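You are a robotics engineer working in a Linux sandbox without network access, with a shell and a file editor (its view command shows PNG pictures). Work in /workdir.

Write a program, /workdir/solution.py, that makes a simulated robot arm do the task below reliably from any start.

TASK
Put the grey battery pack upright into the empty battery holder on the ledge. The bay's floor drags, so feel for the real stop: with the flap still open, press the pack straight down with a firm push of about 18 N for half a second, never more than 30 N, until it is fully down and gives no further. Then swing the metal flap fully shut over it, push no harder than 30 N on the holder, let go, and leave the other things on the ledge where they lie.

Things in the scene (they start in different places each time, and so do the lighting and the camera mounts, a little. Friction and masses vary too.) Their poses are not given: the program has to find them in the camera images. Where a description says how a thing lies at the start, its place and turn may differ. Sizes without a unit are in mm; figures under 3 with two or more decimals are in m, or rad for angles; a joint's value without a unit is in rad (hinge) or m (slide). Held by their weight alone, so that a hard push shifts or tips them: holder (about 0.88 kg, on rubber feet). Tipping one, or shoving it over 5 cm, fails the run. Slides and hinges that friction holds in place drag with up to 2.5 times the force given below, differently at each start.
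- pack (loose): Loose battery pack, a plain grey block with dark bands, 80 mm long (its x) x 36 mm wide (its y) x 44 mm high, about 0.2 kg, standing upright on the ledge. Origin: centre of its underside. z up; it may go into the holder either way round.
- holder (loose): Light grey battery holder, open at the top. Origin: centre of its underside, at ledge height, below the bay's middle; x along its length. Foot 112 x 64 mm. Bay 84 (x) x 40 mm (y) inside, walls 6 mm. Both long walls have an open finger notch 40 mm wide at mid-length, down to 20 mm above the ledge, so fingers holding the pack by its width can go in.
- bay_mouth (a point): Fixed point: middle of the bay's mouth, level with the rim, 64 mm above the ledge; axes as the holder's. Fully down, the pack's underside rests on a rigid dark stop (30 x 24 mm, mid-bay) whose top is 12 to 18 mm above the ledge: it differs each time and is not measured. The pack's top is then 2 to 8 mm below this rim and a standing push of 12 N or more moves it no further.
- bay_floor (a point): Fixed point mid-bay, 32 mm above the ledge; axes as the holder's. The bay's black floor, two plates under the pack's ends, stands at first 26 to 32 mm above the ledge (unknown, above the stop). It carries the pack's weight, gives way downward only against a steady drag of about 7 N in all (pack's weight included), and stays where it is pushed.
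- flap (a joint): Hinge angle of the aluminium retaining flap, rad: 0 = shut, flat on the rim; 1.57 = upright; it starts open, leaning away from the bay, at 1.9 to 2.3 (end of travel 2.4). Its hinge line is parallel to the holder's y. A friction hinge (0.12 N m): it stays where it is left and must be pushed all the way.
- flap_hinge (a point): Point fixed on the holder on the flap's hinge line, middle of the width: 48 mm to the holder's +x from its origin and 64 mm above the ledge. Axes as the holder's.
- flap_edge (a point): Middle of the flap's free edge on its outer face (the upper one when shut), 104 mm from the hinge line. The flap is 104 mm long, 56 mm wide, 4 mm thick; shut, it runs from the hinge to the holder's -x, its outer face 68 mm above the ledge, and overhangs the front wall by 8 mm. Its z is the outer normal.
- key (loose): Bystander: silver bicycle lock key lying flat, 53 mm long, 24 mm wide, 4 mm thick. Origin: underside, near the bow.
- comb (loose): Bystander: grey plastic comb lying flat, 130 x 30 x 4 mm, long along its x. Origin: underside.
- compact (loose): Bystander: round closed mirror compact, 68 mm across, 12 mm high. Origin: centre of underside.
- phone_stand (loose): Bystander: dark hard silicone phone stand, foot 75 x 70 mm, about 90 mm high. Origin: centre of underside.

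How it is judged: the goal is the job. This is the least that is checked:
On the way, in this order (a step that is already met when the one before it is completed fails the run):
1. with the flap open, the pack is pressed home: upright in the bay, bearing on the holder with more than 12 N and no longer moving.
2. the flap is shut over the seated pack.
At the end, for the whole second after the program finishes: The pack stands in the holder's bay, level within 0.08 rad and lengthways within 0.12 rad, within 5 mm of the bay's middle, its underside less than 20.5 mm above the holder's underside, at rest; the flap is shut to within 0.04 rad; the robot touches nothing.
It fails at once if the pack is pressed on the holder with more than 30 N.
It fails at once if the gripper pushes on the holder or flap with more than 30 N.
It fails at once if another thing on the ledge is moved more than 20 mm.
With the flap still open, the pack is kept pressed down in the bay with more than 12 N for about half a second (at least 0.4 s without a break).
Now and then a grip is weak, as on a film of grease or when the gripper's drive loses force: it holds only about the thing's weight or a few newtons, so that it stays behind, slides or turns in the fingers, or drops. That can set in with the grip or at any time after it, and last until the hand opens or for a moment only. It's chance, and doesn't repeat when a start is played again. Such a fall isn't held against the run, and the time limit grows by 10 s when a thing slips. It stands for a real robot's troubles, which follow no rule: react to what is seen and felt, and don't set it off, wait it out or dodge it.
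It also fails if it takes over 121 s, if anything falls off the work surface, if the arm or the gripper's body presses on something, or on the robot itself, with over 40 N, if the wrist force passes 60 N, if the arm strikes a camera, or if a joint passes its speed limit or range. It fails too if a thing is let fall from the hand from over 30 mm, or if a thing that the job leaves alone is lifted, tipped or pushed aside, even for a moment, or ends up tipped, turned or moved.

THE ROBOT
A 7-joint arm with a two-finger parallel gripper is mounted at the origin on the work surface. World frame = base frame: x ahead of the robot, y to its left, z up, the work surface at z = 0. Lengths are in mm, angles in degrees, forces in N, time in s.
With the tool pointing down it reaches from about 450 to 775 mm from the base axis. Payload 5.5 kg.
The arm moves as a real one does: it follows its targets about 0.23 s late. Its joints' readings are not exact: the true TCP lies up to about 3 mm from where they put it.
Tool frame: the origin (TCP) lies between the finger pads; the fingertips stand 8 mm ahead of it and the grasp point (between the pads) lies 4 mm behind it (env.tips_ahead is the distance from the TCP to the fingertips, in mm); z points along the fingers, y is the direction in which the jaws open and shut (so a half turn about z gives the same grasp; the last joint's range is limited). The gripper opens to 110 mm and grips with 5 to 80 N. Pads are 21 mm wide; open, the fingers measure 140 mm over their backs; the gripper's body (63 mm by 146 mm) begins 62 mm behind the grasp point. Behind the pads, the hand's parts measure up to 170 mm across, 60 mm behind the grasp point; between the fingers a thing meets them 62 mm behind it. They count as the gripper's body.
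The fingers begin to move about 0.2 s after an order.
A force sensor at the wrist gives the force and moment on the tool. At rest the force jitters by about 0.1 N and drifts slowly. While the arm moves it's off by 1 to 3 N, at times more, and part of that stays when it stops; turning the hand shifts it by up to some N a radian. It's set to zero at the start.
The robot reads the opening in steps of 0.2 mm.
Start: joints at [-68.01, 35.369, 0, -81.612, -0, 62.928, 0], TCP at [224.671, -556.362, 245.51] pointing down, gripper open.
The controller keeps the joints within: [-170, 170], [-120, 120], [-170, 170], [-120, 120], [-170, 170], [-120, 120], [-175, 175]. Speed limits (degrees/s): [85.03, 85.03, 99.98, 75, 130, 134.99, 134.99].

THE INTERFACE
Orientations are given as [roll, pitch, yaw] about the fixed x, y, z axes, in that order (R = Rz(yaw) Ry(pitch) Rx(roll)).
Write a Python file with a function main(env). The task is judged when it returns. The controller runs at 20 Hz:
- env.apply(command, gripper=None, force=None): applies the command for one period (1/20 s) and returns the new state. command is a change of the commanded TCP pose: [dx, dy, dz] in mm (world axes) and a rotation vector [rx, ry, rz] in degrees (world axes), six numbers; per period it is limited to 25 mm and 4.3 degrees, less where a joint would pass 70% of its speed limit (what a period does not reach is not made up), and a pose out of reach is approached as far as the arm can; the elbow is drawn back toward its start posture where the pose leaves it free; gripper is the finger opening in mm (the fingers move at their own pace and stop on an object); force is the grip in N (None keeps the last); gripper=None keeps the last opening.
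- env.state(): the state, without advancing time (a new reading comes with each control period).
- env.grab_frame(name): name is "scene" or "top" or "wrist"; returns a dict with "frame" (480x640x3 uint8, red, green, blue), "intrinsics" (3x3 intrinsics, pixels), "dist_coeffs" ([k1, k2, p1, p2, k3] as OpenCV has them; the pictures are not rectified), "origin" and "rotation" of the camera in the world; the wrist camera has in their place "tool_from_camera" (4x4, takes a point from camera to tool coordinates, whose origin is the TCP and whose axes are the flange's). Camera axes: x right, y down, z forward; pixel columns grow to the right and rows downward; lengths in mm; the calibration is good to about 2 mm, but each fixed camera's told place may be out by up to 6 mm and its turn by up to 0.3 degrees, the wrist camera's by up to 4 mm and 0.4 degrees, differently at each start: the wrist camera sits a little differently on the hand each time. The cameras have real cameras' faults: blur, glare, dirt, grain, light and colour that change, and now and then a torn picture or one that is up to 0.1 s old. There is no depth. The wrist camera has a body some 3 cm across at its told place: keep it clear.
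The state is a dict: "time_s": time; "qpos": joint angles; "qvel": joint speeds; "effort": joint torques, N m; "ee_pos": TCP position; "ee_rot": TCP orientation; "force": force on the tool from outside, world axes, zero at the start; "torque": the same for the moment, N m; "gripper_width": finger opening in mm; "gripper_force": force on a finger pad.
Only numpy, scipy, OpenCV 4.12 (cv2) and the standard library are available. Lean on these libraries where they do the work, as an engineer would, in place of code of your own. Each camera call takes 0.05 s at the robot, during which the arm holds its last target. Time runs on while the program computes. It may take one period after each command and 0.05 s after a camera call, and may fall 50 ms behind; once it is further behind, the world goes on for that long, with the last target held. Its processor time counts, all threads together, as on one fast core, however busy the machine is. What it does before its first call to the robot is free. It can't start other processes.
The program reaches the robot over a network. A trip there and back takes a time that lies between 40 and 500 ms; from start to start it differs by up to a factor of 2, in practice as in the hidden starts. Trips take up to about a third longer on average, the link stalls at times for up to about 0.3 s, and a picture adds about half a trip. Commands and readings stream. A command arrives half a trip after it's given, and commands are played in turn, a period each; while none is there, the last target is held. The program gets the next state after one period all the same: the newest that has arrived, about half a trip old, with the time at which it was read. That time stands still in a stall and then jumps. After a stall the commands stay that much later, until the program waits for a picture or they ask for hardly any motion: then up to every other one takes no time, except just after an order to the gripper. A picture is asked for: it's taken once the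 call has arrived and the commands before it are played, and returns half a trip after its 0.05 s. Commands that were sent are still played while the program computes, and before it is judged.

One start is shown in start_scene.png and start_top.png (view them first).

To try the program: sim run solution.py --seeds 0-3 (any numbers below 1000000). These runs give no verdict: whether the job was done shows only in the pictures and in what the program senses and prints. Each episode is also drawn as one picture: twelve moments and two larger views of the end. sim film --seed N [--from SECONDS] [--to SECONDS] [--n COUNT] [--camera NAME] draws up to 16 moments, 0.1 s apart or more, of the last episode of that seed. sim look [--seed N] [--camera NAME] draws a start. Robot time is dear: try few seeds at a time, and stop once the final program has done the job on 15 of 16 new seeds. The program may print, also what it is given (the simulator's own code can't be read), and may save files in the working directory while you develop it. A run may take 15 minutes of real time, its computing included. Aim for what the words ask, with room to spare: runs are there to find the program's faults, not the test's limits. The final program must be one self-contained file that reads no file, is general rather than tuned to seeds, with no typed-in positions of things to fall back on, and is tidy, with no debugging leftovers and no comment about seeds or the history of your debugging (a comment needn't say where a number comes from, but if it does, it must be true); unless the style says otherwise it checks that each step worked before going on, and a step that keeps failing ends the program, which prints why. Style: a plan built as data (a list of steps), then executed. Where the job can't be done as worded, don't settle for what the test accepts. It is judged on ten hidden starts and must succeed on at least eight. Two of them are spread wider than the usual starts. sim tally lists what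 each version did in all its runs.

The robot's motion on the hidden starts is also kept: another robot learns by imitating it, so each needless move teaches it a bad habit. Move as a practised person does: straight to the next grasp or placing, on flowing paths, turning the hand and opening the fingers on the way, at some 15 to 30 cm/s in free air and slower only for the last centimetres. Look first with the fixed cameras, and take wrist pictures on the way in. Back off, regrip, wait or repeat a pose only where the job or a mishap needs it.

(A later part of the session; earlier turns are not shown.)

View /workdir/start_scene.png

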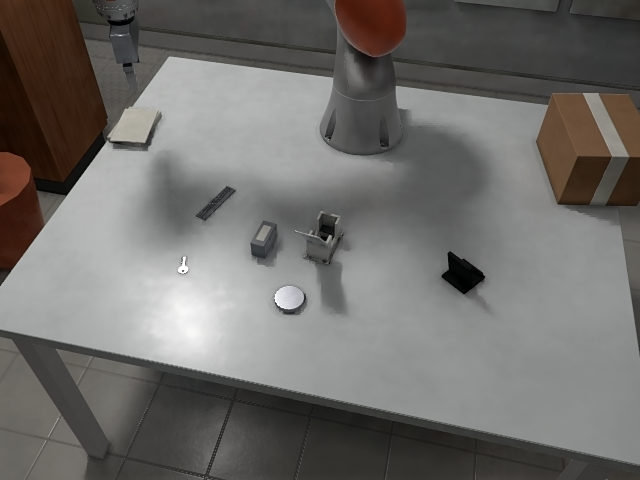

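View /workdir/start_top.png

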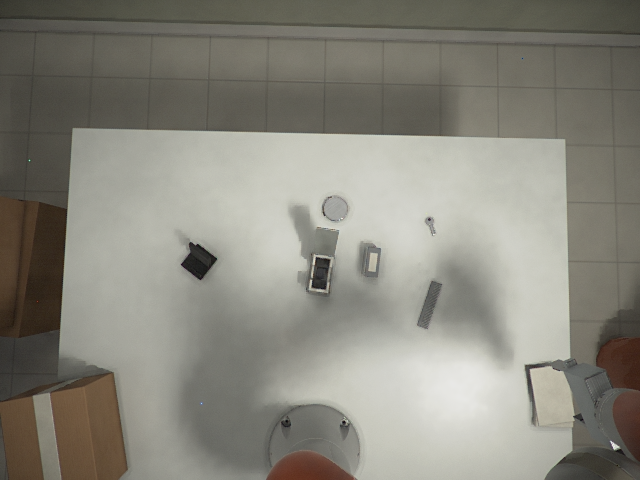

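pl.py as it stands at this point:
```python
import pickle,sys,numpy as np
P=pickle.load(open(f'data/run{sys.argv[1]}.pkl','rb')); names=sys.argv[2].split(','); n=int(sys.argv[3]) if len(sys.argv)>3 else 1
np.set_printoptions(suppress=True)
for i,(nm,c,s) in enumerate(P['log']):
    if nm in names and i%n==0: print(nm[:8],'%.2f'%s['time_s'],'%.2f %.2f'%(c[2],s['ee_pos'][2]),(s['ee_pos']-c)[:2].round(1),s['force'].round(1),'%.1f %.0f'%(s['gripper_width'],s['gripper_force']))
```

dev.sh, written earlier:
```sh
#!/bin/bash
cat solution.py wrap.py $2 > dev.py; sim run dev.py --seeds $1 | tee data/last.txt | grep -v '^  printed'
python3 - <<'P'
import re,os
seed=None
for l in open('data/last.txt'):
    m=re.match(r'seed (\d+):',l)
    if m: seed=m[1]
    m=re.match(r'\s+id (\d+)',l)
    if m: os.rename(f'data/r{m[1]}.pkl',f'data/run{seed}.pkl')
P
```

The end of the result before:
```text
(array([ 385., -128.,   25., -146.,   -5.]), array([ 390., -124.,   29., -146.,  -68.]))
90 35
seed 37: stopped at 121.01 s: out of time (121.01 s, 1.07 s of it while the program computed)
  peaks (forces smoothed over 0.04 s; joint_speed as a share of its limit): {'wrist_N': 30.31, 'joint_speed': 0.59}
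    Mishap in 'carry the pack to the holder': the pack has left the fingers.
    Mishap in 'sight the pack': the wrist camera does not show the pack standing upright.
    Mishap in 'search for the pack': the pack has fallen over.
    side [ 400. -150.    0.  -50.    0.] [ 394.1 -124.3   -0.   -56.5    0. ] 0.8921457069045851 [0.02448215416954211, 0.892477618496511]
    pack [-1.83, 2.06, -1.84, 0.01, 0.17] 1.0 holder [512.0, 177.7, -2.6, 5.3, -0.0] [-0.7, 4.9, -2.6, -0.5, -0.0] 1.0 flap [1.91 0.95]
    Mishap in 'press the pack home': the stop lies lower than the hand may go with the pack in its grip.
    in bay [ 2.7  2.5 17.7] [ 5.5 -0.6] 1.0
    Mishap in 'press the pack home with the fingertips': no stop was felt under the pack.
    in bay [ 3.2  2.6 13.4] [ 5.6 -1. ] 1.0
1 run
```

```bash
cd /workdir; cat > f_stop.py <<'E'
def _fault(s,g,f):
    if s.e.state()['time_s']>50: raise RuntimeError('stop')
    return g,f
E
F="grep -v -e drawn -e ^....id"; ./dev.sh 37 f_stop.py | $F | cut -c1-250; python3 pl.py 37 insert_pack,press_pack 5 | head -120
```

```bash
cd /workdir; ls -t pics | head -3
```

```text
seed 37: ran (33.98 s, 0.41 s of it while the program computed)
  peaks (forces smoothed over 0.04 s; joint_speed as a share of its limit): {'wrist_N': 17.29, 'joint_speed': 0.59}
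    pack [-0.5, 2.19, -1.8, -0.0, 0.1] 1.0 holder [512.2, 177.6, -2.4, 5.3, -0.0] [-0.5, 4.9, -2.4, -0.5, -0.0] 1.0 flap [1.91 0.99]
    seated: underside 12.54 force [-3.4 -2.3 18.3] room 26 lean -6.0
    flap -1.13 [ 1.  -1.7 12.7] lean 12.0
    shut 0.91 0.46
    Done: the pack is pressed home and the flap is shut.
    survey@0.0 approach_pack@0.5 sight_pack@2.3 take_pack@3.4 carry_pack@5.4 sight_bay@7.8 insert_pack@9.3 press_pack@11.2 release_pack@23.1 swing_flap@23.7 press_flap@26.9 withdraw@30.9 check_flap@31.5
    {'press_pack': 17.5, 'release_pack': 16.0, 'swing_flap': 6.0, 'press_flap': 17.5, 'withdraw': 12.7}
1 run
insert_p 9.32 134.94 134.91 [-0.  -0.8] [ 0.2 -0.8 -2.5] 35.8 10
insert_p 9.56 132.76 134.92 [  3.2 -30.6] [ 0.3 -0.8 -2.5] 35.8 10
insert_p 9.73 128.89 134.85 [  7.9 -74.2] [ 0.1 -1.7 -2.4] 35.8 10
insert_p 10.07 106.42 132.56 [  5.6 -50. ] [ 0.7 -0.9 -2.5] 35.8 10
insert_p 10.31 91.29 127.59 [  1.9 -14.9] [-0.2  0.9 -2. ] 35.8 10
insert_p 10.57 76.43 109.95 [ 0.2 -1.8] [ 0.6 -0.7 -2.8] 35.8 10
insert_p 10.82 67.14 93.71 [-0.  -0.2] [ 0.7 -1.1 -2.9] 35.8 10
insert_p 11.07 60.95 79.21 [-0.1  0. ] [ 0.6 -0.3 -2.7] 35.8 10
press_pa 11.29 56.50 69.76 [-0.1 -0. ] [ 0.3 -0.1 -2.4] 35.8 10
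press_pa 11.57 56.50 62.63 [-0.  0.] [-2.  -1.6  5.3] 35.8 10
press_pa 11.82 56.50 57.77 [-0.  0.] [-1.4 -1.5  4.6] 35.8 10
press_pa 12.03 56.50 56.76 [-0.  0.] [-1.4 -1.2  4.3] 35.8 10
press_pa 12.32 56.50 56.57 [-0.  0.] [-1.4 -1.2  4.3] 35.8 45
press_pa 12.54 56.02 56.53 [-0.  0.] [-1.3 -1.2  4.3] 35.8 45
press_pa 12.80 56.01 56.52 [-0.  0.] [-1.4 -1.3  4.3] 35.8 45
press_pa 13.06 55.69 56.18 [-0.  0.] [-1.3 -1.3  4.4] 35.8 45
press_pa 13.32 55.56 56.06 [-0.  0.] [-1.3 -1.4  4.3] 35.8 45
press_pa 13.52 55.39 55.91 [0. 0.] [-1.2 -1.2  4.5] 35.8 45
press_pa 13.77 55.19 55.68 [-0.  0.] [-1.3 -1.4  4.4] 35.8 45
press_pa 14.01 55.04 55.52 [-0. -0.] [-1.3 -1.5  4.4] 35.8 45
press_pa 14.32 54.86 55.28 [-0. -0.] [-1.2 -1.5  4.5] 35.8 45
press_pa 14.56 54.68 55.14 [-0.  -0.1] [-1.3 -1.6  4.5] 35.8 45
press_pa 14.82 54.47 54.94 [0. 0.] [-1.1 -1.6  4.4] 35.8 45
press_pa 15.05 54.28 54.77 [-0.  0.] [-1.2 -1.6  4.4] 35.8 45
press_pa 15.27 54.13 54.59 [-0. -0.] [-1.3 -1.7  4.5] 35.8 45
press_pa 15.56 53.93 54.39 [-0. -0.] [-1.1 -1.6  4.4] 35.8 45
press_pa 15.81 53.77 54.24 [ 0.  -0.1] [-1.1 -1.7  4.5] 35.8 45
press_pa 16.04 53.61 54.06 [ 0. -0.] [-1.2 -1.6  4.5] 35.8 45
press_pa 16.27 53.41 53.91 [-0. -0.] [-1.2 -1.8  4.5] 35.8 45
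press_pa 16.57 53.23 53.73 [ 0. -0.] [-1.2 -1.7  4.4] 35.8 45
press_pa 16.78 53.05 53.59 [ 0. -0.] [-1.1 -1.6  4.6] 35.8 45
press_pa 17.00 52.94 53.39 [-0.  0.] [-1.  -1.6  4.5] 35.8 45
press_pa 17.32 52.70 53.19 [ 0. -0.] [-1.1 -1.7  4.7] 35.8 45
press_pa 17.57 52.57 53.03 [ 0. -0.] [-1.1 -1.6  4.4] 35.8 45
press_pa 17.82 52.41 52.87 [ 0. -0.] [-1.  -1.7  4.6] 35.8 45
press_pa 18.07 52.20 52.68 [-0.  -0.1] [-1.  -1.7  4.4] 35.8 45
press_pa 18.32 52.05 52.54 [0. 0.] [-1.  -1.7  4.6] 35.8 45
press_pa 18.56 51.83 52.31 [ 0. -0.] [-1.  -1.8  4.6] 35.8 45
press_pa 18.81 51.64 52.13 [ 0. -0.] [-1.1 -1.8  4.6] 35.8 45
press_pa 19.07 51.46 51.95 [ 0.  -0.1] [-1.  -1.8  4.5] 35.8 45
press_pa 19.31 51.25 51.77 [ 0. -0.] [-0.9 -1.6  4.6] 35.8 45
press_pa 19.53 51.12 51.58 [ 0. -0.] [-1.  -1.7  4.7] 35.8 45
press_pa 19.77 50.94 51.41 [ 0. -0.] [-1.  -1.7  4.5] 35.8 45
press_pa 20.07 50.71 51.21 [ 0. -0.] [-0.9 -1.6  4.6] 35.8 45
press_pa 20.26 50.55 51.05 [-0. -0.] [-1.  -1.7  4.6] 35.8 45
press_pa 20.56 50.33 50.82 [ 0. -0.] [-1.1 -1.7  4.5] 35.8 45
press_pa 20.82 50.19 50.63 [ 0.  -0.1] [-1.1 -1.7  4.3] 35.8 45
press_pa 21.04 49.98 50.49 [ 0.1 -0. ] [-1.  -1.6  4.5] 35.8 45
press_pa 21.24 49.81 50.31 [ 0. -0.] [-1.  -1.7  4.5] 35.8 45
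press_pa 21.57 49.57 50.07 [ 0. -0.] [-1.1 -1.7  4.5] 35.8 45
press_pa 21.82 49.40 49.91 [ 0. -0.] [-1.1 -1.9  4.5] 35.8 45
press_pa 22.06 49.19 49.71 [ 0. -0.] [-1.1 -1.7  4.4] 35.8 45
press_pa 22.27 49.23 49.60 [ 0. -0.] [-1.7 -1.9  8.1] 35.8 45
press_pa 22.54 49.23 49.55 [0.1 0. ] [-3.1 -2.1 14.4] 35.8 45
press_pa 22.82 49.23 49.54 [0.2 0.1] [-3.6 -2.3 16.3] 35.8 45
press_pa 23.06 49.23 49.52 [0.2 0.1] [-3.5 -2.2 15.7] 35.8 45
```

```text
film_69_37.png
film_68_37.png
film_67_34.png
```

View /workdir/pics/film_68_37.png

```bash
cd /workdir; sed 's/^    return g,f/    if s.e.state()["time_s"]>75: raise RuntimeError("stop")\n    return g,f/' f_drop.py > f_drop2.py; F="grep -v -e drawn -e ^....id"; ./dev.sh 37 f_drop2.py | $F | cut -c1-350; python3 pl.py 37 sight_bay,insert_pack,press_pack 8 | head -110
```

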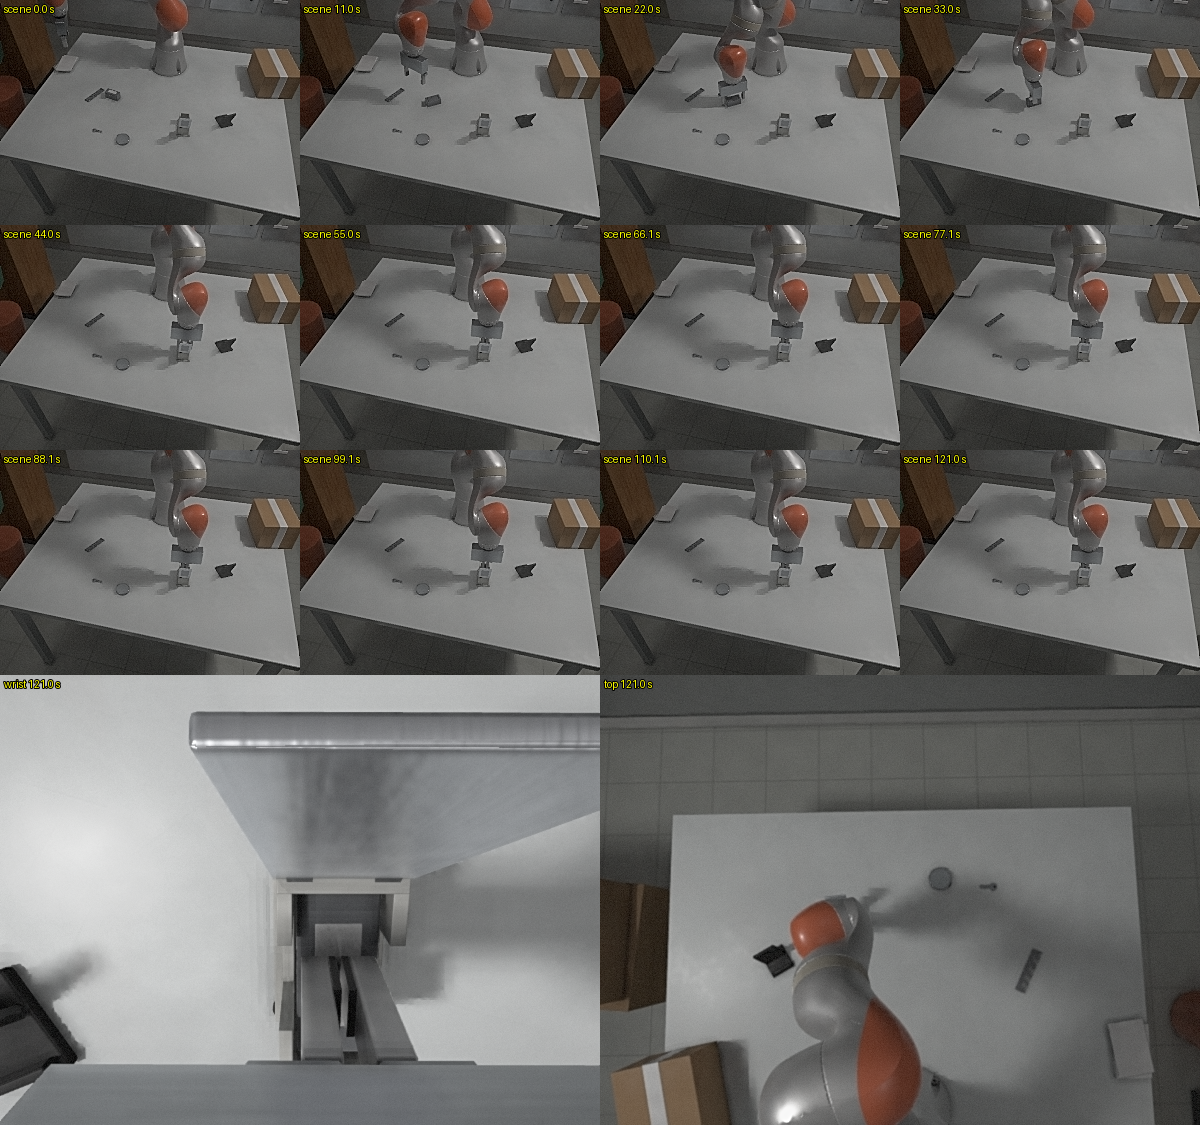

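```text
seed 37: ran (76.72 s, 1.06 s of it while the program computed)
  peaks (forces smoothed over 0.04 s; joint_speed as a share of its limit): {'wrist_N': 36.16, 'joint_speed': 0.59}
    Mishap in 'carry the pack to the holder': the pack has left the fingers.
    Mishap in 'sight the pack': the wrist camera does not show the pack standing upright.
    Mishap in 'search for the pack': the pack has fallen over.
    side [ 397.5 -150.     0.   -50.     0. ] [ 393.5 -123.6   -0.   -56.4   -0. ] 0.9033024766878925 [0.01863706328756736, 0.9145242819399387]
    Mishap in 'carry the pack to the holder': the pack has left the fingers.
    pack [-0.24, 2.22, -1.4, -0.09, 0.08] 1.0 holder [512.0, 177.6, -2.7, 5.3, -0.0] [-0.7, 4.8, -2.7, -0.5, -0.0] 1.0 flap [1.91 0.95]
    Mishap in 'press the pack home': the stop lies lower than the hand may go with the pack in its grip.
    in bay [ 1.9  2.9 17.1] [ 5.5 -0.7] 1.0
    Traceback (most recent call last):
      File "/workdir/dev.py", line 1064, in main
        try: _main(e)
             ~~~~~^^^
      File "/workdir/dev.py", line 1028, in main
        step.action(job)
        ~~~~~~~~~~~^^^^^
      File "/workdir/dev.py", line 1057, in g
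        return fn(job,*a,**k)
      File "/workdir/dev.py", line 971, in press_with_tips
        if not arm.press(rest, PUSH + 2.5, 0.5, STIFF_TIPS, pressing(STOP_LOW - 4)[2]):
               ~~~~~~~~~^^^^^^^^^^^^^^^^^^^^^^^^^^^^^^^^^^^^^^^^^^^^^^^^^^^^^^^^^^^^^^
      File "/workdir/dev.py", line 545, in press
        self.hold(0.35)
        ~~~~~~~~~^^^^^^
      File "/workdir/dev.py", line 464, in hold
        self.step(self.pose)
        ~~~~~~~~~^^^^^^^^^^^
      File "/workdir/dev.py", line 457, in step
        self.state = self.env.apply(np.r_[target[:3, 3] - self.target[:3, 3], turn], **self.order)
                     ~~~~~~~~~~~~~~^^^^^^^^^^^^^^^^^^^^^^^^^^^^^^^^^^^^^^^^^^^^^^^^^^^^^^^^^^^^^^^
      File "/workdir/dev.py", line 1045, in apply
        gripper,force=_fault(s,gripper,force)
                      ~~~~~~^^^^^^^^^^^^^^^^^
      File "/workdir/dev.py", line 1079, in _fault
        if s.e.state()["time_s"]>75: raise RuntimeError("stop")
                                     ^^^^^^^^^^^^^^^^^^^^^^^^^^
    RuntimeError: stop
    
    survey@0.0 approach_pack@0.5 sight_pack@2.3 take_pack@3.3 carry_pack@5.4 hover_over_pack@7.3 sight_pack@8.3 search_pack@9.4 sight_fallen_pack@13.0 roll_pack@17.0 approach_pack@29.1 sight_pack@30.5 take_pack@31.7 carry_pack@33.6 hover_over_pack@34.6 sight_pack@35.3 take_pack@36.5 carry_pack@38.6 sight_bay@40.3 insert_pack@41.8 press_pack@43.8 re
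    {'take_pack': 10.6, 'roll_pack': 8.1, 'press_pack': 6.1, 'press_with_tips': 36.3}
1 run
sight_ba 40.46 134.51 132.11 [-25.4 -52.4] [ 0.3  0.2 -2.1] 35.8 10
sight_ba 40.92 134.51 134.43 [ 0.1 -4.3] [ 1.1  0.1 -1.7] 35.8 10
insert_p 41.92 133.95 134.59 [ 2.8 -8.3] [ 0.3 -0.8 -2.4] 35.8 10
insert_p 42.33 128.40 134.43 [ 10.1 -73.1] [ 0.9 -2.  -2.6] 35.8 10
insert_p 42.74 96.74 130.56 [  5.7 -30. ] [-0.5  0.2 -1.7] 35.8 10
insert_p 43.13 72.96 106.87 [ 2.2 -2.2] [ 0.4 -0.7 -2.4] 35.8 10
insert_p 43.53 61.68 81.81 [ 2.  -0.7] [ 0.3 -1.1 -2.8] 35.8 10
press_pa 43.92 56.01 66.34 [ 1.9 -0.7] [-1.3 -1.5  5.4] 35.8 10
press_pa 44.31 56.01 57.64 [ 2.  -0.7] [-1.1 -1.2  4.8] 35.8 10
press_pa 44.73 56.01 56.28 [ 2.  -0.7] [-1.3 -0.7  4.7] 35.8 45
press_pa 45.07 55.52 56.26 [ 2.  -0.7] [-1.2 -1.4  4.6] 35.8 45
press_pa 45.51 55.22 55.89 [ 2.  -0.7] [-1.3 -1.1  4.6] 35.8 45
press_pa 45.93 55.00 55.64 [ 2.  -0.7] [-1.2 -1.1  4.6] 35.8 45
press_pa 46.33 54.65 55.35 [ 2.  -0.7] [-1.1 -1.4  4.5] 35.8 45
press_pa 46.73 54.38 55.06 [ 2.  -0.7] [-1.2 -1.5  4.5] 35.8 45
press_pa 47.12 54.13 54.78 [ 2.  -0.7] [-1.2 -1.5  4.4] 35.8 45
press_pa 47.48 53.85 54.55 [ 2.  -0.7] [-1.2 -1.4  4.5] 35.8 45
press_pa 47.92 53.53 54.19 [ 2.  -0.7] [-1.1 -1.4  4.4] 35.8 45
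press_pa 48.33 53.29 53.96 [ 2.  -0.7] [-1.1 -1.4  4.7] 35.8 45
press_pa 48.73 52.98 53.65 [ 2.  -0.7] [-0.9 -1.5  4.6] 35.8 45
press_pa 49.13 52.79 53.48 [ 2.  -0.7] [-1.  -1.7  4.4] 35.8 45
press_pa 49.44 52.59 53.27 [ 2.  -0.7] [-1.2 -1.6  4.4] 35.8 45
press_pa 49.93 52.35 53.02 [ 2.  -0.7] [-0.9 -1.6  4.5] 35.8 45
```

```bash
cd /workdir && cat -n solution.py | sed -n 1,520p
```

```bash
cd /workdir && cat -n solution.py | sed -n 520,1060p
```

```bash
cd /workdir && cat dev.sh wrap.py pl.py f_drop2.py f_dropbay.py t13.py t14.py
```

```text
     1	"""Put the battery pack into its holder, press it home and shut the flap.
     2	
     3	Lengths are in mm, forces in N and angles in degrees, except the flap's angle (rad).
     4	A hand pose is [x, y, z, heading, lean]: the TCP, the bearing of the side that carries the
     5	wrist camera, and how far the top of the hand leans toward that side.
     6	"""
     7	import copy
     8	import itertools
     9	import math
    10	from collections import Counter, namedtuple
    11	
    12	import cv2
    13	import numpy as np
    14	from scipy.optimize import least_squares
    15	from scipy.spatial.transform import Rotation
    16	
    17	cv2.setNumThreads(1)
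    18	
    19	# The things.
    20	PACK_WIDTH, PACK_TOP = 36.0, 44.0
    21	RIM = 64.0
    22	STOP_LOW, STOP_HIGH = 12.0, 18.0
    23	FLOOR_HIGH = 32.0
    24	HINGE = np.array([48.0, 0.0, RIM])
    25	FLAP_LENGTH, FLAP_THICKNESS = 104.0, 4.0
    26	FLAP_BOX = ((-FLAP_LENGTH, -28, 0), (0, 28, FLAP_THICKNESS))
    27	FLAP_AT_START = (1.9, 2.3)
    28	
    29	# The robot.
    30	DT = 0.05
    31	SHOULDER_Z, UPPER_ARM, FOREARM, WRIST_TO_TCP = 360.0, 420.0, 400.0, 275.5
    32	SPAN_MIN, SPAN_MAX = 414.0, 780.0            # shoulder to wrist
    33	JOINT_RANGES = np.array([160.0, 115.0, 120.0, 160.0, 115.0, 165.0])       # all but the third joint
    34	JOINT_SPEEDS = 0.6 * np.array([85.0, 85.0, 75.0, 130.0, 135.0, 135.0])
    35	HAND_DOWN = np.diag([-1.0, 1.0, -1.0, 1.0])
    36	CAMERA_IN_HAND = np.array([-82.0, 18.5, -130.0])
    37	FINGER_HALF = 10.5
    38	BAY_BIAS = (-0.8, 0.4)        # where the bay lies from where the wrist camera puts it: along, toward the hand
    39	
    40	# How the job is done.
    41	FAST, NEAR, ACCELERATION = 280.0, 100.0, 700.0
    42	GRASP_Z = 37.0                # TCP above the pack's underside
    43	LOOK_Z, CARRY_Z = 120.0, 135.0
    44	GRASP_LEAN, SWEEP_LEAN = -6.0, 12.0
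    45	CAMERA_ROOM = 23.0            # from the wrist camera's centre to the flap
    46	WIDE, OPEN, RELEASED, CLAMPED, FIST = 102.0, 62.0, 48.0, 24.0, 3.0
    47	FIRM_GRIP = 45.0
    48	LIGHT_GRIP = 10.0             # lets the pack slide, under 30 N, if it should catch the rim
    49	PUSH, FLAP_PUSH = 18.0, 10.0
    50	PEAK = 25.0                   # the most a stop may give when it is met unawares
    51	STIFF_GRIP, STIFF_TIPS = 50.0, 30.0     # N/mm pressing down 480 mm from the base
    52	TRIES = 3
    53	
    54	
    55	class Mishap(Exception):
    56	    """A step did not work; `kind` selects the recovery steps."""
    57	
    58	    def __init__(self, kind, why):
    59	        super().__init__(why)
    60	        self.kind = kind
    61	
    62	
    63	# ---------------------------------------------------------------- geometry
    64	
    65	def frame(position=(0, 0, 0), rpy=(0, 0, 0)):
    66	    T = np.eye(4)
    67	    T[:3, :3] = Rotation.from_euler("xyz", rpy, degrees=True).as_matrix()
    68	    T[:3, 3] = position
    69	    return T
    70	
    71	
    72	def carry(T, points):
    73	    return np.asarray(points, float) @ T[:3, :3].T + T[:3, 3]
    74	
    75	
    76	def wrap(angle, period=360.0):
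    77	    return (angle + period / 2) % period - period / 2
    78	
    79	
    80	def thing_frame(pose):
    81	    """Frame of [x, y, z, yaw, pitch], the form shared by things and the hand."""
    82	    return frame(pose[:3], (0, pose[4], pose[3]))
    83	
    84	
    85	def hand_frame(pose):
    86	    return thing_frame(pose) @ HAND_DOWN
    87	
    88	
    89	def pose_of(T):
    90	    _, pitch, yaw = Rotation.from_matrix(T[:3, :3]).as_euler("xyz", degrees=True)
    91	    return np.r_[T[:3, 3], yaw, pitch]
    92	
    93	
    94	def hand_pose_of(T):
    95	    return pose_of(T @ HAND_DOWN)
    96	
    97	
    98	def flap_frame(holder, angle):
    99	    """Origin on the hinge, -x along the flap, z its outer normal."""
   100	    return thing_frame(holder) @ frame(HINGE, (0, math.degrees(angle), 0))
   101	
   102	
   103	def wrist_from_shoulder(poses):
   104	    heading, lean = np.radians(poses[..., 3]), np.radians(poses[..., 4])
   105	    up = np.stack([np.sin(lean) * np.cos(heading), np.sin(lean) * np.sin(heading), np.cos(lean)], -1)
   106	    return poses[..., :3] + WRIST_TO_TCP * up - [0, 0, SHOULDER_Z]
   107	
   108	
   109	def joints(poses):
   110	    """Joint angles with the third joint at zero, near enough to pace and vet a path."""
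   111	    poses = np.atleast_2d(poses)
   112	    w = wrist_from_shoulder(poses)
   113	    span = np.linalg.norm(w, axis=1)
   114	    elbow = np.arccos(np.clip((span ** 2 - UPPER_ARM ** 2 - FOREARM ** 2) / (2 * UPPER_ARM * FOREARM), -1, 1))
   115	    shoulder = np.arccos(w[:, 2] / span) - np.arctan2(FOREARM * np.sin(elbow), UPPER_ARM + FOREARM * np.cos(elbow))
   116	    base, shoulder, elbow = np.degrees([np.arctan2(w[:, 1], w[:, 0]), shoulder, elbow])
   117	    forearm = Rotation.from_euler("ZY", np.c_[base, shoulder + elbow], degrees=True)
   118	    hand = Rotation.from_euler("ZY", poses[:, 3:] + [0, 180], degrees=True)
   119	    wrist = (forearm.inv() * hand).as_euler("ZYZ", degrees=True)
   120	    twist = base - poses[:, 3]
   121	    return np.c_[base, shoulder, elbow, wrist[:, :2], twist + wrap(wrist[:, 2] - twist)]
   122	
   123	
   124	def within_limits(poses):
   125	    """Whether all the poses are in reach, inside the joints' ranges and clear of a straight wrist."""
   126	    span = np.linalg.norm(wrist_from_shoulder(poses), axis=1)
   127	    if span.min() < SPAN_MIN + 5 or span.max() > SPAN_MAX + 15:
   128	        return False
   129	    angles = joints(poses)
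   130	    return (abs(angles) < JOINT_RANGES).all() and angles[:, 4].min() > 12
   131	
   132	
   133	def reachable_lean(poses, wish, margin=0.0):
   134	    """The lean nearest to `wish` at which all the poses are within reach."""
   135	    leans = wish + np.arange(-30, 30.01, 0.25)
   136	    trial = np.repeat(np.atleast_2d(poses)[None].astype(float), len(leans), 0)
   137	    trial[..., 4] = leans[:, None]
   138	    span = np.linalg.norm(wrist_from_shoulder(trial), axis=-1)
   139	    excess = np.maximum(SPAN_MIN + margin - span, span - SPAN_MAX).clip(0).max(1)
   140	    return leans[np.argmin(abs(leans - wish) + 10 * excess)]
   141	
   142	
   143	def with_height(pose, z):
   144	    return np.r_[pose[:2], z, pose[3:]]
   145	
   146	
   147	def in_reach(pose):
   148	    return np.r_[pose[:4], reachable_lean(pose, pose[4], 3.0)]
   149	
   150	
   151	def box_distance(T, low, high, points):
   152	    """Distance of world points from a box given in the frame T."""
   153	    p = carry(np.linalg.inv(T), points)
   154	    return np.linalg.norm(p - np.clip(p, low, high), axis=-1)
   155	
   156	
   157	# ---------------------------------------------------------------- vision
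   158	
   159	Edges = namedtuple("Edges", "points along bright signed")
   160	
   161	
   162	def edges(*segments):
   163	    """Sample (start, end, toward the brighter side, is that side known) every 2 mm or so."""
   164	    rows = []
   165	    for start, end, bright, signed in segments:
   166	        start, end = np.array(start, float), np.array(end, float)
   167	        length = np.linalg.norm(end - start)
   168	        for p in np.linspace(start, end, int(length / 2) + 1):
   169	            rows.append((p, (end - start) / length, bright, signed))
   170	    return Edges(*map(np.array, zip(*rows)))
   171	
   172	
   173	def rectangle(hx, hy, z, signed, corner=2.0):
   174	    """The sides of a level rectangle, brighter inside."""
   175	    return [side for s in (-1, 1) for side in (
   176	        ((s * hx, corner - hy, z), (s * hx, hy - corner, z), (-s, 0, 0), signed),
   177	        ((corner - hx, s * hy, z), (hx - corner, s * hy, z), (0, -s, 0), signed))]
   178	
   179	
   180	def bands(centres, low, high):
   181	    """Both edges of dark bands 3 mm wide across the upper face of a pack on its side."""
   182	    return [((x + s * 1.5, low, PACK_WIDTH), (x + s * 1.5, high, PACK_WIDTH), (s, 0, 0), True)
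   183	            for x in centres for s in (-1, 1)]
   184	
   185	
   186	def flap_edges(z):
   187	    return edges(*[((-100, y, z), (-12, y, z), (0, 1, 0), False) for y in (-28, 28)],
   188	                 ((-FLAP_LENGTH, -25, z), (-FLAP_LENGTH, 25, z), (1, 0, 0), False))
   189	
   190	
   191	LABEL_HALF = (25.0, 10.0)
   192	LABEL_EDGES = edges(*rectangle(*LABEL_HALF, PACK_TOP, True))
   193	HELD_EDGES = edges(*rectangle(*LABEL_HALF, PACK_TOP, True), ((39.6, -15, 0.4), (39.6, 15, 0.4), (1, 0, 0), False))
   194	BAY_EDGES = edges(*[side for s in (-1, 1) for side in (
   195	    ((s * 42, -17, RIM), (s * 42, 17, RIM), (s, 0, 0), True),
   196	    ((23, s * 20, RIM), (39, s * 20, RIM), (0, s, 0), True),
   197	    ((-39, s * 20, RIM), (-23, s * 20, RIM), (0, s, 0), True))])
   198	# A pack on its side, its top toward +y: outline, two long dark bands, and four short ones by the top.
   199	SIDE_EDGES = edges(*rectangle(39.5, 21.5, PACK_WIDTH, False), *bands((-30, 30), -16, 16))
   200	VENT_EDGES = edges(*bands((-8, -2.7, 2.7, 8), 8, 17))
   201	FLAP_INSIDE, FLAP_OUTSIDE = flap_edges(0.0), flap_edges(FLAP_THICKNESS)
   202	SHUT_EDGES = FLAP_OUTSIDE._replace(points=FLAP_OUTSIDE.points + HINGE)
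   203	
   204	GAMMA = 2.6   # undoes the tone curve, so that blur does not shift edges toward their dark side
   205	CELL = 2.5    # mm per pixel of the plan view that is searched
   206	
   207	
   208	def template(half, inner, inner_shade):
   209	    """Plan view of a rectangle with a lighter (+1) or darker (-1) one inside it."""
   210	    x, y = (np.abs(np.arange(-round(h / CELL), round(h / CELL) + 1)) * CELL for h in half)
   211	    cover = np.outer(np.clip((inner[1] - y) / CELL + 0.5, 0, 1), np.clip((inner[0] - x) / CELL + 0.5, 0, 1))
   212	    return cv2.GaussianBlur((inner_shade * cover).astype(np.float32), (0, 0), 0.6)
   213	
   214	
   215	PACK_TEMPLATE = template((37, 15), LABEL_HALF, 1)
   216	BAY_TEMPLATE = template((47, 25), (42, 20), -1)
   217	BLOCK_TEMPLATE = template((46, 27), (40, 21), -1)
   218	
   219	
   220	class View:
   221	    """One picture, with the means to find models of the things in it."""
   222	
   223	    def __init__(self, shot, tool=None):
   224	        self.K = np.array(shot["intrinsics"], float)
   225	        self.distortion = np.array(shot["dist_coeffs"], float)
   226	        self.tool = tool
   227	        self.camera = (frame(shot["origin"], shot["rotation"]) if tool is None
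   228	                       else tool @ np.array(shot["tool_from_camera"]))
   229	        self.from_world = np.linalg.inv(self.camera)
   230	        self.grey = cv2.cvtColor(shot["frame"], cv2.COLOR_RGB2GRAY).astype(np.float32)
   231	        light = cv2.pow(self.grey, GAMMA)
   232	        smooth = cv2.GaussianBlur(light, (0, 0), 0.7 if tool is None else 1.3)
   233	        level = GAMMA * (cv2.GaussianBlur(light, (0, 0), 8) + 25 ** GAMMA)
   234	        # Gradient as a share of the local brightness per pixel.
   235	        self.gradient = np.dstack([cv2.Sobel(smooth, -1, dx, 1 - dx, scale=1 / 8) / level for dx in (1, 0)])
   236	        self.clear_edge = 0.05 if tool is None else 0.02
   237	
   238	    def project(self, points):
   239	        c = carry(self.from_world, points)
   240	        x, y = c[..., 0] / c[..., 2], c[..., 1] / c[..., 2]
   241	        r = np.minimum(x * x + y * y, 1.5)
   242	        k1, k2, p1, p2, k3 = self.distortion
   243	        radial = 1 + r * (k1 + r * (k2 + r * k3))
   244	        u = x * radial + 2 * p1 * x * y + p2 * (r + 2 * x * x)
   245	        v = y * radial + 2 * p2 * x * y + p1 * (r + 2 * y * y)
   246	        return np.stack([self.K[0, 0] * u + self.K[0, 2], self.K[1, 1] * v + self.K[1, 2]], -1)
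   247	
   248	    def hide(self, T, low, high):
   249	        """Ignore the part of the picture that a box covers."""
   250	        corners = np.stack(np.meshgrid(*zip(low, high)), -1).reshape(-1, 3)
   251	        cv2.fillConvexPoly(self.gradient, cv2.convexHull(self.project(carry(T, corners)).astype(np.int32)), (0, 0))
   252	
   253	    def candidates(self, pattern, height, count, xs=(250, 850), ys=(-520, 520)):
   254	        """Best matches of a template at a height, as (correlation, pose)."""
   255	        xs, ys = np.arange(*xs, CELL), np.arange(*ys, CELL)
   256	        pixels = self.project(np.stack(np.broadcast_arrays(xs[None], ys[:, None], height), -1)).astype(np.float32)
   257	        blur = 0.6 if self.tool is None else 2.0
   258	        plan = cv2.remap(np.log(cv2.GaussianBlur(self.grey, (0, 0), blur) + 12), pixels, None,
   259	                         cv2.INTER_LINEAR, borderMode=cv2.BORDER_REPLICATE)
   260	        corners = np.array([[0, 0], [len(xs), 0], [0, len(ys)], [len(xs), len(ys)]])
   261	        yaws, scores = range(-90, 90, 10), []
   262	        for yaw in yaws:
   263	            M = cv2.getRotationMatrix2D((0, 0), yaw, 1)
   264	            turned = corners @ M[:, :2].T
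   265	            M[:, 2] = -turned.min(0)
   266	            size = tuple(np.ceil(np.ptp(turned, axis=0)).astype(int))
   267	            score = cv2.matchTemplate(cv2.warpAffine(plan, M, size), pattern, cv2.TM_CCOEFF_NORMED)
   268	            M[:, 2] -= (np.array(pattern.shape[::-1]) - 1) / 2
   269	            scores.append(cv2.warpAffine(score, M, plan.shape[::-1], flags=cv2.WARP_INVERSE_MAP | cv2.INTER_LINEAR))
   270	        best, found = np.max(scores, 0), []
   271	        for _ in range(count):
   272	            _, peak, _, (j, i) = cv2.minMaxLoc(best)
   273	            found.append((peak, np.array([xs[j], ys[i], 0, yaws[np.argmax([s[i, j] for s in scores])], 0.0])))
   274	            cv2.circle(best, (j, i), 14, -1, -1)
   275	        return found
   276	
   277	    def place(self, model, T):
   278	        """Pixels of a model's edge points, and their normals toward the brighter side."""
   279	        pixels, along, bright = self.project(carry(T, model.points + np.array(
   280	            [0 * model.along, model.along, model.bright])))
   281	        normals = (along - pixels)[:, ::-1] * [1, -1]
   282	        normals *= np.sign((normals * (bright - pixels)).sum(1) + 1e-9)[:, None]
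   283	        return pixels, normals / np.linalg.norm(normals, axis=1, keepdims=True)
   284	
   285	    def strength(self, model, pixels, normals):
   286	        """Edge strength at pixels[trial, point]; 1 is a clear edge."""
   287	        g = cv2.remap(self.gradient, pixels.astype(np.float32), None, cv2.INTER_LINEAR)
   288	        across = g[..., 0] * normals[:, 0] + g[..., 1] * normals[:, 1]
   289	        along = g[..., 0] * normals[:, 1] - g[..., 1] * normals[:, 0]
   290	        return (np.where(model.signed, across, abs(across)) - 0.5 * abs(along)) / self.clear_edge
   291	
   292	    def support(self, model, T, slack=1.0):
   293	        """The share of a model's edges that the picture shows."""
   294	        pixels, normals = self.place(model, T)
   295	        shifts = np.linspace(-slack, slack, 5)[:, None, None]
   296	        return float(self.strength(model, pixels + shifts * normals, normals).max(0).clip(0, 1).mean())
   297	
   298	    def search(self, model, pose, reach, turns):
   299	        """Slide and turn a model in its level plane to where its edges fit best."""
   300	        centre = carry(thing_frame(pose), model.points.mean(0))
   301	        pixels_per_mm = self.project(centre + np.eye(3)[:2]) - self.project(centre)
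   302	        step = (1.0 if self.tool is None else 2.5) / np.linalg.norm(pixels_per_mm[0])
   303	        moves = np.stack(np.meshgrid(*[np.arange(-reach, reach + step, step)] * 2), -1).reshape(-1, 2)
   304	        trials = []
   305	        for turn in turns:
   306	            pixels, normals = self.place(model, thing_frame(pose + [0, 0, 0, turn, 0]))
   307	            strength = self.strength(model, pixels + (moves @ pixels_per_mm)[:, None], normals)
   308	            score = np.sqrt(strength.clip(0, 4)).mean(1)
   309	            trials.append((score.max(), pose + [*moves[score.argmax()], 0, turn, 0]))
   310	        return max(trials, key=lambda trial: trial[0])[1]
   311	
   312	    def fit(self, model, pose, z=0.0, z_spread=0.01, pitch_spread=0.01):
   313	        """Refine a pose by least squares on the nearest edges; returns it and its support."""
   314	        prior = np.r_[pose[:2], z, pose[3:]]
   315	        spread = np.array([30, 30, z_spread, 30, pitch_spread])
   316	        for reach in (2.0, 1.5) if self.tool is None else (6.0, 4.0, 3.0):
   317	            pixels, normals = self.place(model, thing_frame(pose))
   318	            shifts = np.arange(-reach, reach + 0.1, 0.25)
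   319	            profile = self.strength(model, pixels + shifts[:, None, None] * normals, normals)
   320	            crest = (profile - 0.7 * profile.max(0)).clip(0)
   321	            targets = pixels + (shifts @ crest / (crest.sum(0) + 1e-9))[:, None] * normals
   322	            weight = np.sqrt(profile.max(0).clip(0, 1))
   323	
   324	            def residuals(p):
   325	                miss = ((self.project(carry(thing_frame(p), model.points)) - targets) * normals).sum(1)
   326	                return np.r_[weight * miss / (1 + miss ** 2) ** 0.25, 2 * (p - prior) / spread]
   327	
   328	            pose = least_squares(residuals, pose, method="lm", xtol=1e-5, ftol=1e-4).x
   329	        return pose, self.support(model, thing_frame(pose))
   330	
   331	    def clutter(self, spots, radius):
   332	        """The strongest edge on the ledge within `radius` of each spot."""
   333	        edginess = np.linalg.norm(cv2.GaussianBlur(self.gradient, (0, 0), 1.0), axis=2)
   334	        steps = np.arange(-radius, radius + 1, 3)
   335	        disc = np.array([(x, y, 0) for x in steps for y in steps if math.hypot(x, y) <= radius])
   336	        pixels = self.project(spots[:, None] + disc).astype(np.float32)
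   337	        return cv2.remap(edginess, pixels, None, cv2.INTER_LINEAR).max(1)
   338	
   339	    def flap_angle(self, holder, angles):
   340	        """The flap angle that fits best, and its support."""
   341	        scores = []
   342	        for angle in angles:
   343	            T = flap_frame(holder, angle)
   344	            outside = carry(np.linalg.inv(T), self.camera[:3, 3])[2] > 0
   345	            scores.append(self.support(FLAP_OUTSIDE if outside else FLAP_INSIDE, T, 0.5 if self.tool is None else 3))
   346	        top = (np.array(scores) - max(scores) + 0.03).clip(0) * (abs(angles - angles[np.argmax(scores)]) < 0.1)
   347	        return float(top @ angles / top.sum()), max(scores)
   348	
   349	
   350	OPEN_ANGLES = np.arange(1.7, 2.42, 0.02)
   351	
   352	
   353	def find_holder(view):
   354	    """The dark bay in a light rim that has a flap at its +x end, or None."""
   355	    best, best_score = None, 0.0
   356	    for _, pose in view.candidates(BAY_TEMPLATE, RIM, 20):
   357	        pose, rim = view.fit(BAY_EDGES, view.search(BAY_EDGES, pose, 7, range(-9, 10, 3)))
   358	        for turn in (0, 180) if rim > 0.78 else ():
   359	            turned = np.r_[pose[:3], wrap(pose[3] + turn), 0]
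   360	            flap = view.flap_angle(turned, OPEN_ANGLES[::2])[1]
   361	            facing = math.cos(math.radians(turned[3]))      # the flap opens away from the robot
   362	            score = 2 * rim + flap + 0.15 * facing
   363	            if score > best_score:
   364	                best, best_score = turned, score
   365	        if best_score > 2.6:
   366	            break
   367	    return best
   368	
   369	
   370	def find_pack(view, **window):
   371	    """The light label on the pack's darker top, standing on the ledge, or None."""
   372	    found = []
   373	    for match, pose in view.candidates(PACK_TEMPLATE, PACK_TOP, 4, **window):
   374	        pose, seen = view.fit(LABEL_EDGES, view.search(LABEL_EDGES, pose, 5, range(-8, 9, 2)))
   375	        if match > 0.5 and seen > 0.8:
   376	            found.append((match + seen, pose))
   377	    return max(found, key=lambda f: f[0])[1] if found else None
   378	
   379	
   380	# ---------------------------------------------------------------- motion
   381	
   382	Via = namedtuple("Via", "pose speed blend", defaults=(FAST, 0.0))
   383	METRIC = np.array([1, 1, 1, 2.5, 2.5])     # mm that a degree counts for along a path
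   384	
   385	
   386	def trajectory(start, vias):
   387	    """One pose per period along the vias, with rounded corners and bounded speeds."""
   388	    corners = np.array([start] + [via.pose for via in vias], float)
   389	    lengths = np.linalg.norm(np.diff(corners, axis=0) * METRIC, axis=1) + 1e-9
   390	    blends = [min(via.blend, 0.5 * a, 0.5 * b) for via, a, b in zip(vias, lengths, lengths[1:])] + [0.0]
   391	    path, limit = [corners[0]], [0.0]
   392	    for i, via in enumerate(vias):
   393	        corner = corners[i + 1]
   394	        entry = corner + (corners[i] - corner) * blends[i] / lengths[i]
   395	        n = int(np.linalg.norm((entry - path[-1]) * METRIC) * 2)
   396	        path += list(np.linspace(path[-1], entry, n + 1)[1:])
   397	        limit += [via.speed] * n
   398	        if blends[i]:
   399	            leave = corner + (corners[i + 2] - corner) * blends[i] / lengths[i + 1]
   400	            for u in np.linspace(0, 1, int(2 * blends[i]) + 2)[1:]:
   401	                path.append((1 - u) ** 2 * entry + 2 * u * (1 - u) * corner + u * u * leave)
   402	                limit.append((1 - u) * via.speed + u * vias[i + 1].speed)
   403	    if len(path) < 4:
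   404	        return corners[-1:]
   405	    path[-1] = corners[-1]
   406	    path, speed = np.array(path), np.array(limit)
   407	    steps = np.diff(path, axis=0) * METRIC
   408	    ds = np.linalg.norm(steps, axis=1) + 1e-9
   409	    bend = np.linalg.norm(np.diff(steps / ds[:, None], axis=0), axis=1) / ds[1:]
   410	    rates = np.c_[abs(np.diff(joints(path), axis=0)) / JOINT_SPEEDS,
   411	                  np.linalg.norm(np.diff(path[:, 3:], axis=0), axis=1) / 78.0]
   412	    speed[1:] = np.minimum(speed[1:], ds / (rates.max(1) + 1e-9))
   413	    speed[1:-1] = np.minimum(speed[1:-1], np.sqrt(1.5 * ACCELERATION / (bend + 1e-9)))
   414	    speed[-1] = 0
   415	    for i in range(1, len(speed)):
   416	        speed[i] = min(speed[i], math.sqrt(speed[i - 1] ** 2 + 2 * ACCELERATION * ds[i - 1]))
   417	    for i in range(len(speed) - 2, -1, -1):
   418	        speed[i] = min(speed[i], math.sqrt(speed[i + 1] ** 2 + 2 * ACCELERATION * ds[i]))
   419	    times = np.r_[0, np.cumsum(2 * ds / (speed[1:] + speed[:-1]))]
   420	    ticks = np.linspace(0, times[-1], math.ceil(times[-1] / DT) + 1)[1:]
   421	    return np.stack([np.interp(ticks, times, column) for column in path.T], 1)
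   422	
   423	
   424	class Arm:
   425	    """Streams poses to the robot and keeps the commanded pose and the newest readings."""
   426	
   427	    def __init__(self, env):
   428	        self.env = env
   429	        self.state = env.state()
   430	        self.order = {}
   431	        self.opening = None
   432	        self.target = self.tool
   433	        self.pose = hand_pose_of(self.target)
   434	
   435	    @property
   436	    def tool(self):
   437	        return frame(self.state["ee_pos"], self.state["ee_rot"])
   438	
   439	    @property
   440	    def z(self):
   441	        return self.state["ee_pos"][2]
   442	
   443	    @property
   444	    def force(self):
   445	        return np.array(self.state["force"])
   446	
   447	    def at_height(self, z):
   448	        return with_height(self.pose, z)
   449	
   450	    def grip(self, opening, force):
   451	        """Order the fingers; the order goes out with the next period."""
   452	        self.order, self.opening = {"gripper": opening, "force": force}, opening
   453	
   454	    def step(self, pose):
   455	        target = hand_frame(pose)
   456	        turn = Rotation.from_matrix(target[:3, :3] @ self.target[:3, :3].T).as_rotvec(degrees=True)
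   457	        self.state = self.env.apply(np.r_[target[:3, 3] - self.target[:3, 3], turn], **self.order)
   458	        self.pose, self.target, self.order = np.array(pose, float), target, {}
   459	
   460	    def hold(self, seconds, until=lambda: False):
   461	        for _ in range(round(seconds / DT)):
   462	            if until():
   463	                return True
   464	            self.step(self.pose)
   465	        return until()
   466	
   467	    def arrive(self, within):
   468	        """Wait for the readings to reach the commanded pose; if they never do, go on from theirs."""
   469	        def there():
   470	            miss = hand_pose_of(self.tool) - self.pose
   471	            miss[3] = wrap(miss[3])
   472	            return np.linalg.norm(miss * METRIC) < within
   473	
   474	        if not self.hold(2.0, until=there):
   475	            self.target, heading = self.tool, self.pose[3]
   476	            self.pose = hand_pose_of(self.target)
   477	            self.pose[3] = heading + wrap(self.pose[3] - heading)
   478	
   479	    def move(self, *vias, watch=lambda: None):
   480	        """Follow the vias; `watch` runs every period.
   481	
   482	        On a mishap a fast move brakes, and a slow descent takes back what the arm has yet to travel.
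   483	        """
   484	        for pose in trajectory(self.pose, vias):
   485	            velocity = pose - self.pose
   486	            self.step(pose)
   487	            try:
   488	                watch()
   489	            except Mishap:
   490	                if np.linalg.norm(velocity) > NEAR * DT:
   491	                    for share in (0.75, 0.5, 0.25):
   492	                        self.step(self.pose + share * velocity)
   493	                elif velocity[2] < 0:
   494	                    for z in np.linspace(self.pose[2], self.z, 4)[1:]:
   495	                        self.step(self.at_height(z))
   496	                raise
   497	
   498	    def look(self, camera, within=2.0):
   499	        """A picture, taken once the arm is nearly at rest."""
   500	        self.arrive(within)
   501	        shot = self.env.grab_frame(camera)
   502	        self.state = self.env.state()
   503	        return View(shot, self.tool if camera == "wrist" else None)
   504	
   505	    def steady(self, seconds, height, force):
   506	        """Hold until height and vertical force have stayed within these bounds for `seconds`."""
   507	        history = []
   508	
   509	        def unchanged():
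   510	            history.append((self.state["time_s"], self.z, self.force[2]))
   511	            rows = np.array(history)
   512	            older = np.flatnonzero(rows[:, 0] <= rows[-1, 0] - seconds)
   513	            return len(older) > 0 and (np.ptp(rows[older[-1]:, 1:], axis=0) < (height, force)).all()
   514	
   515	        return self.hold(2.5, until=unchanged)
   516	
   517	    def press(self, rest, push, dwell, stiffness, lowest, watch=lambda: None):
   518	        """Feel downward for a rigid stop and bear on it with `push` for `dwell` seconds.
   519	
   520	        Readings come late, so the target leads the measured height only by as much as would
```

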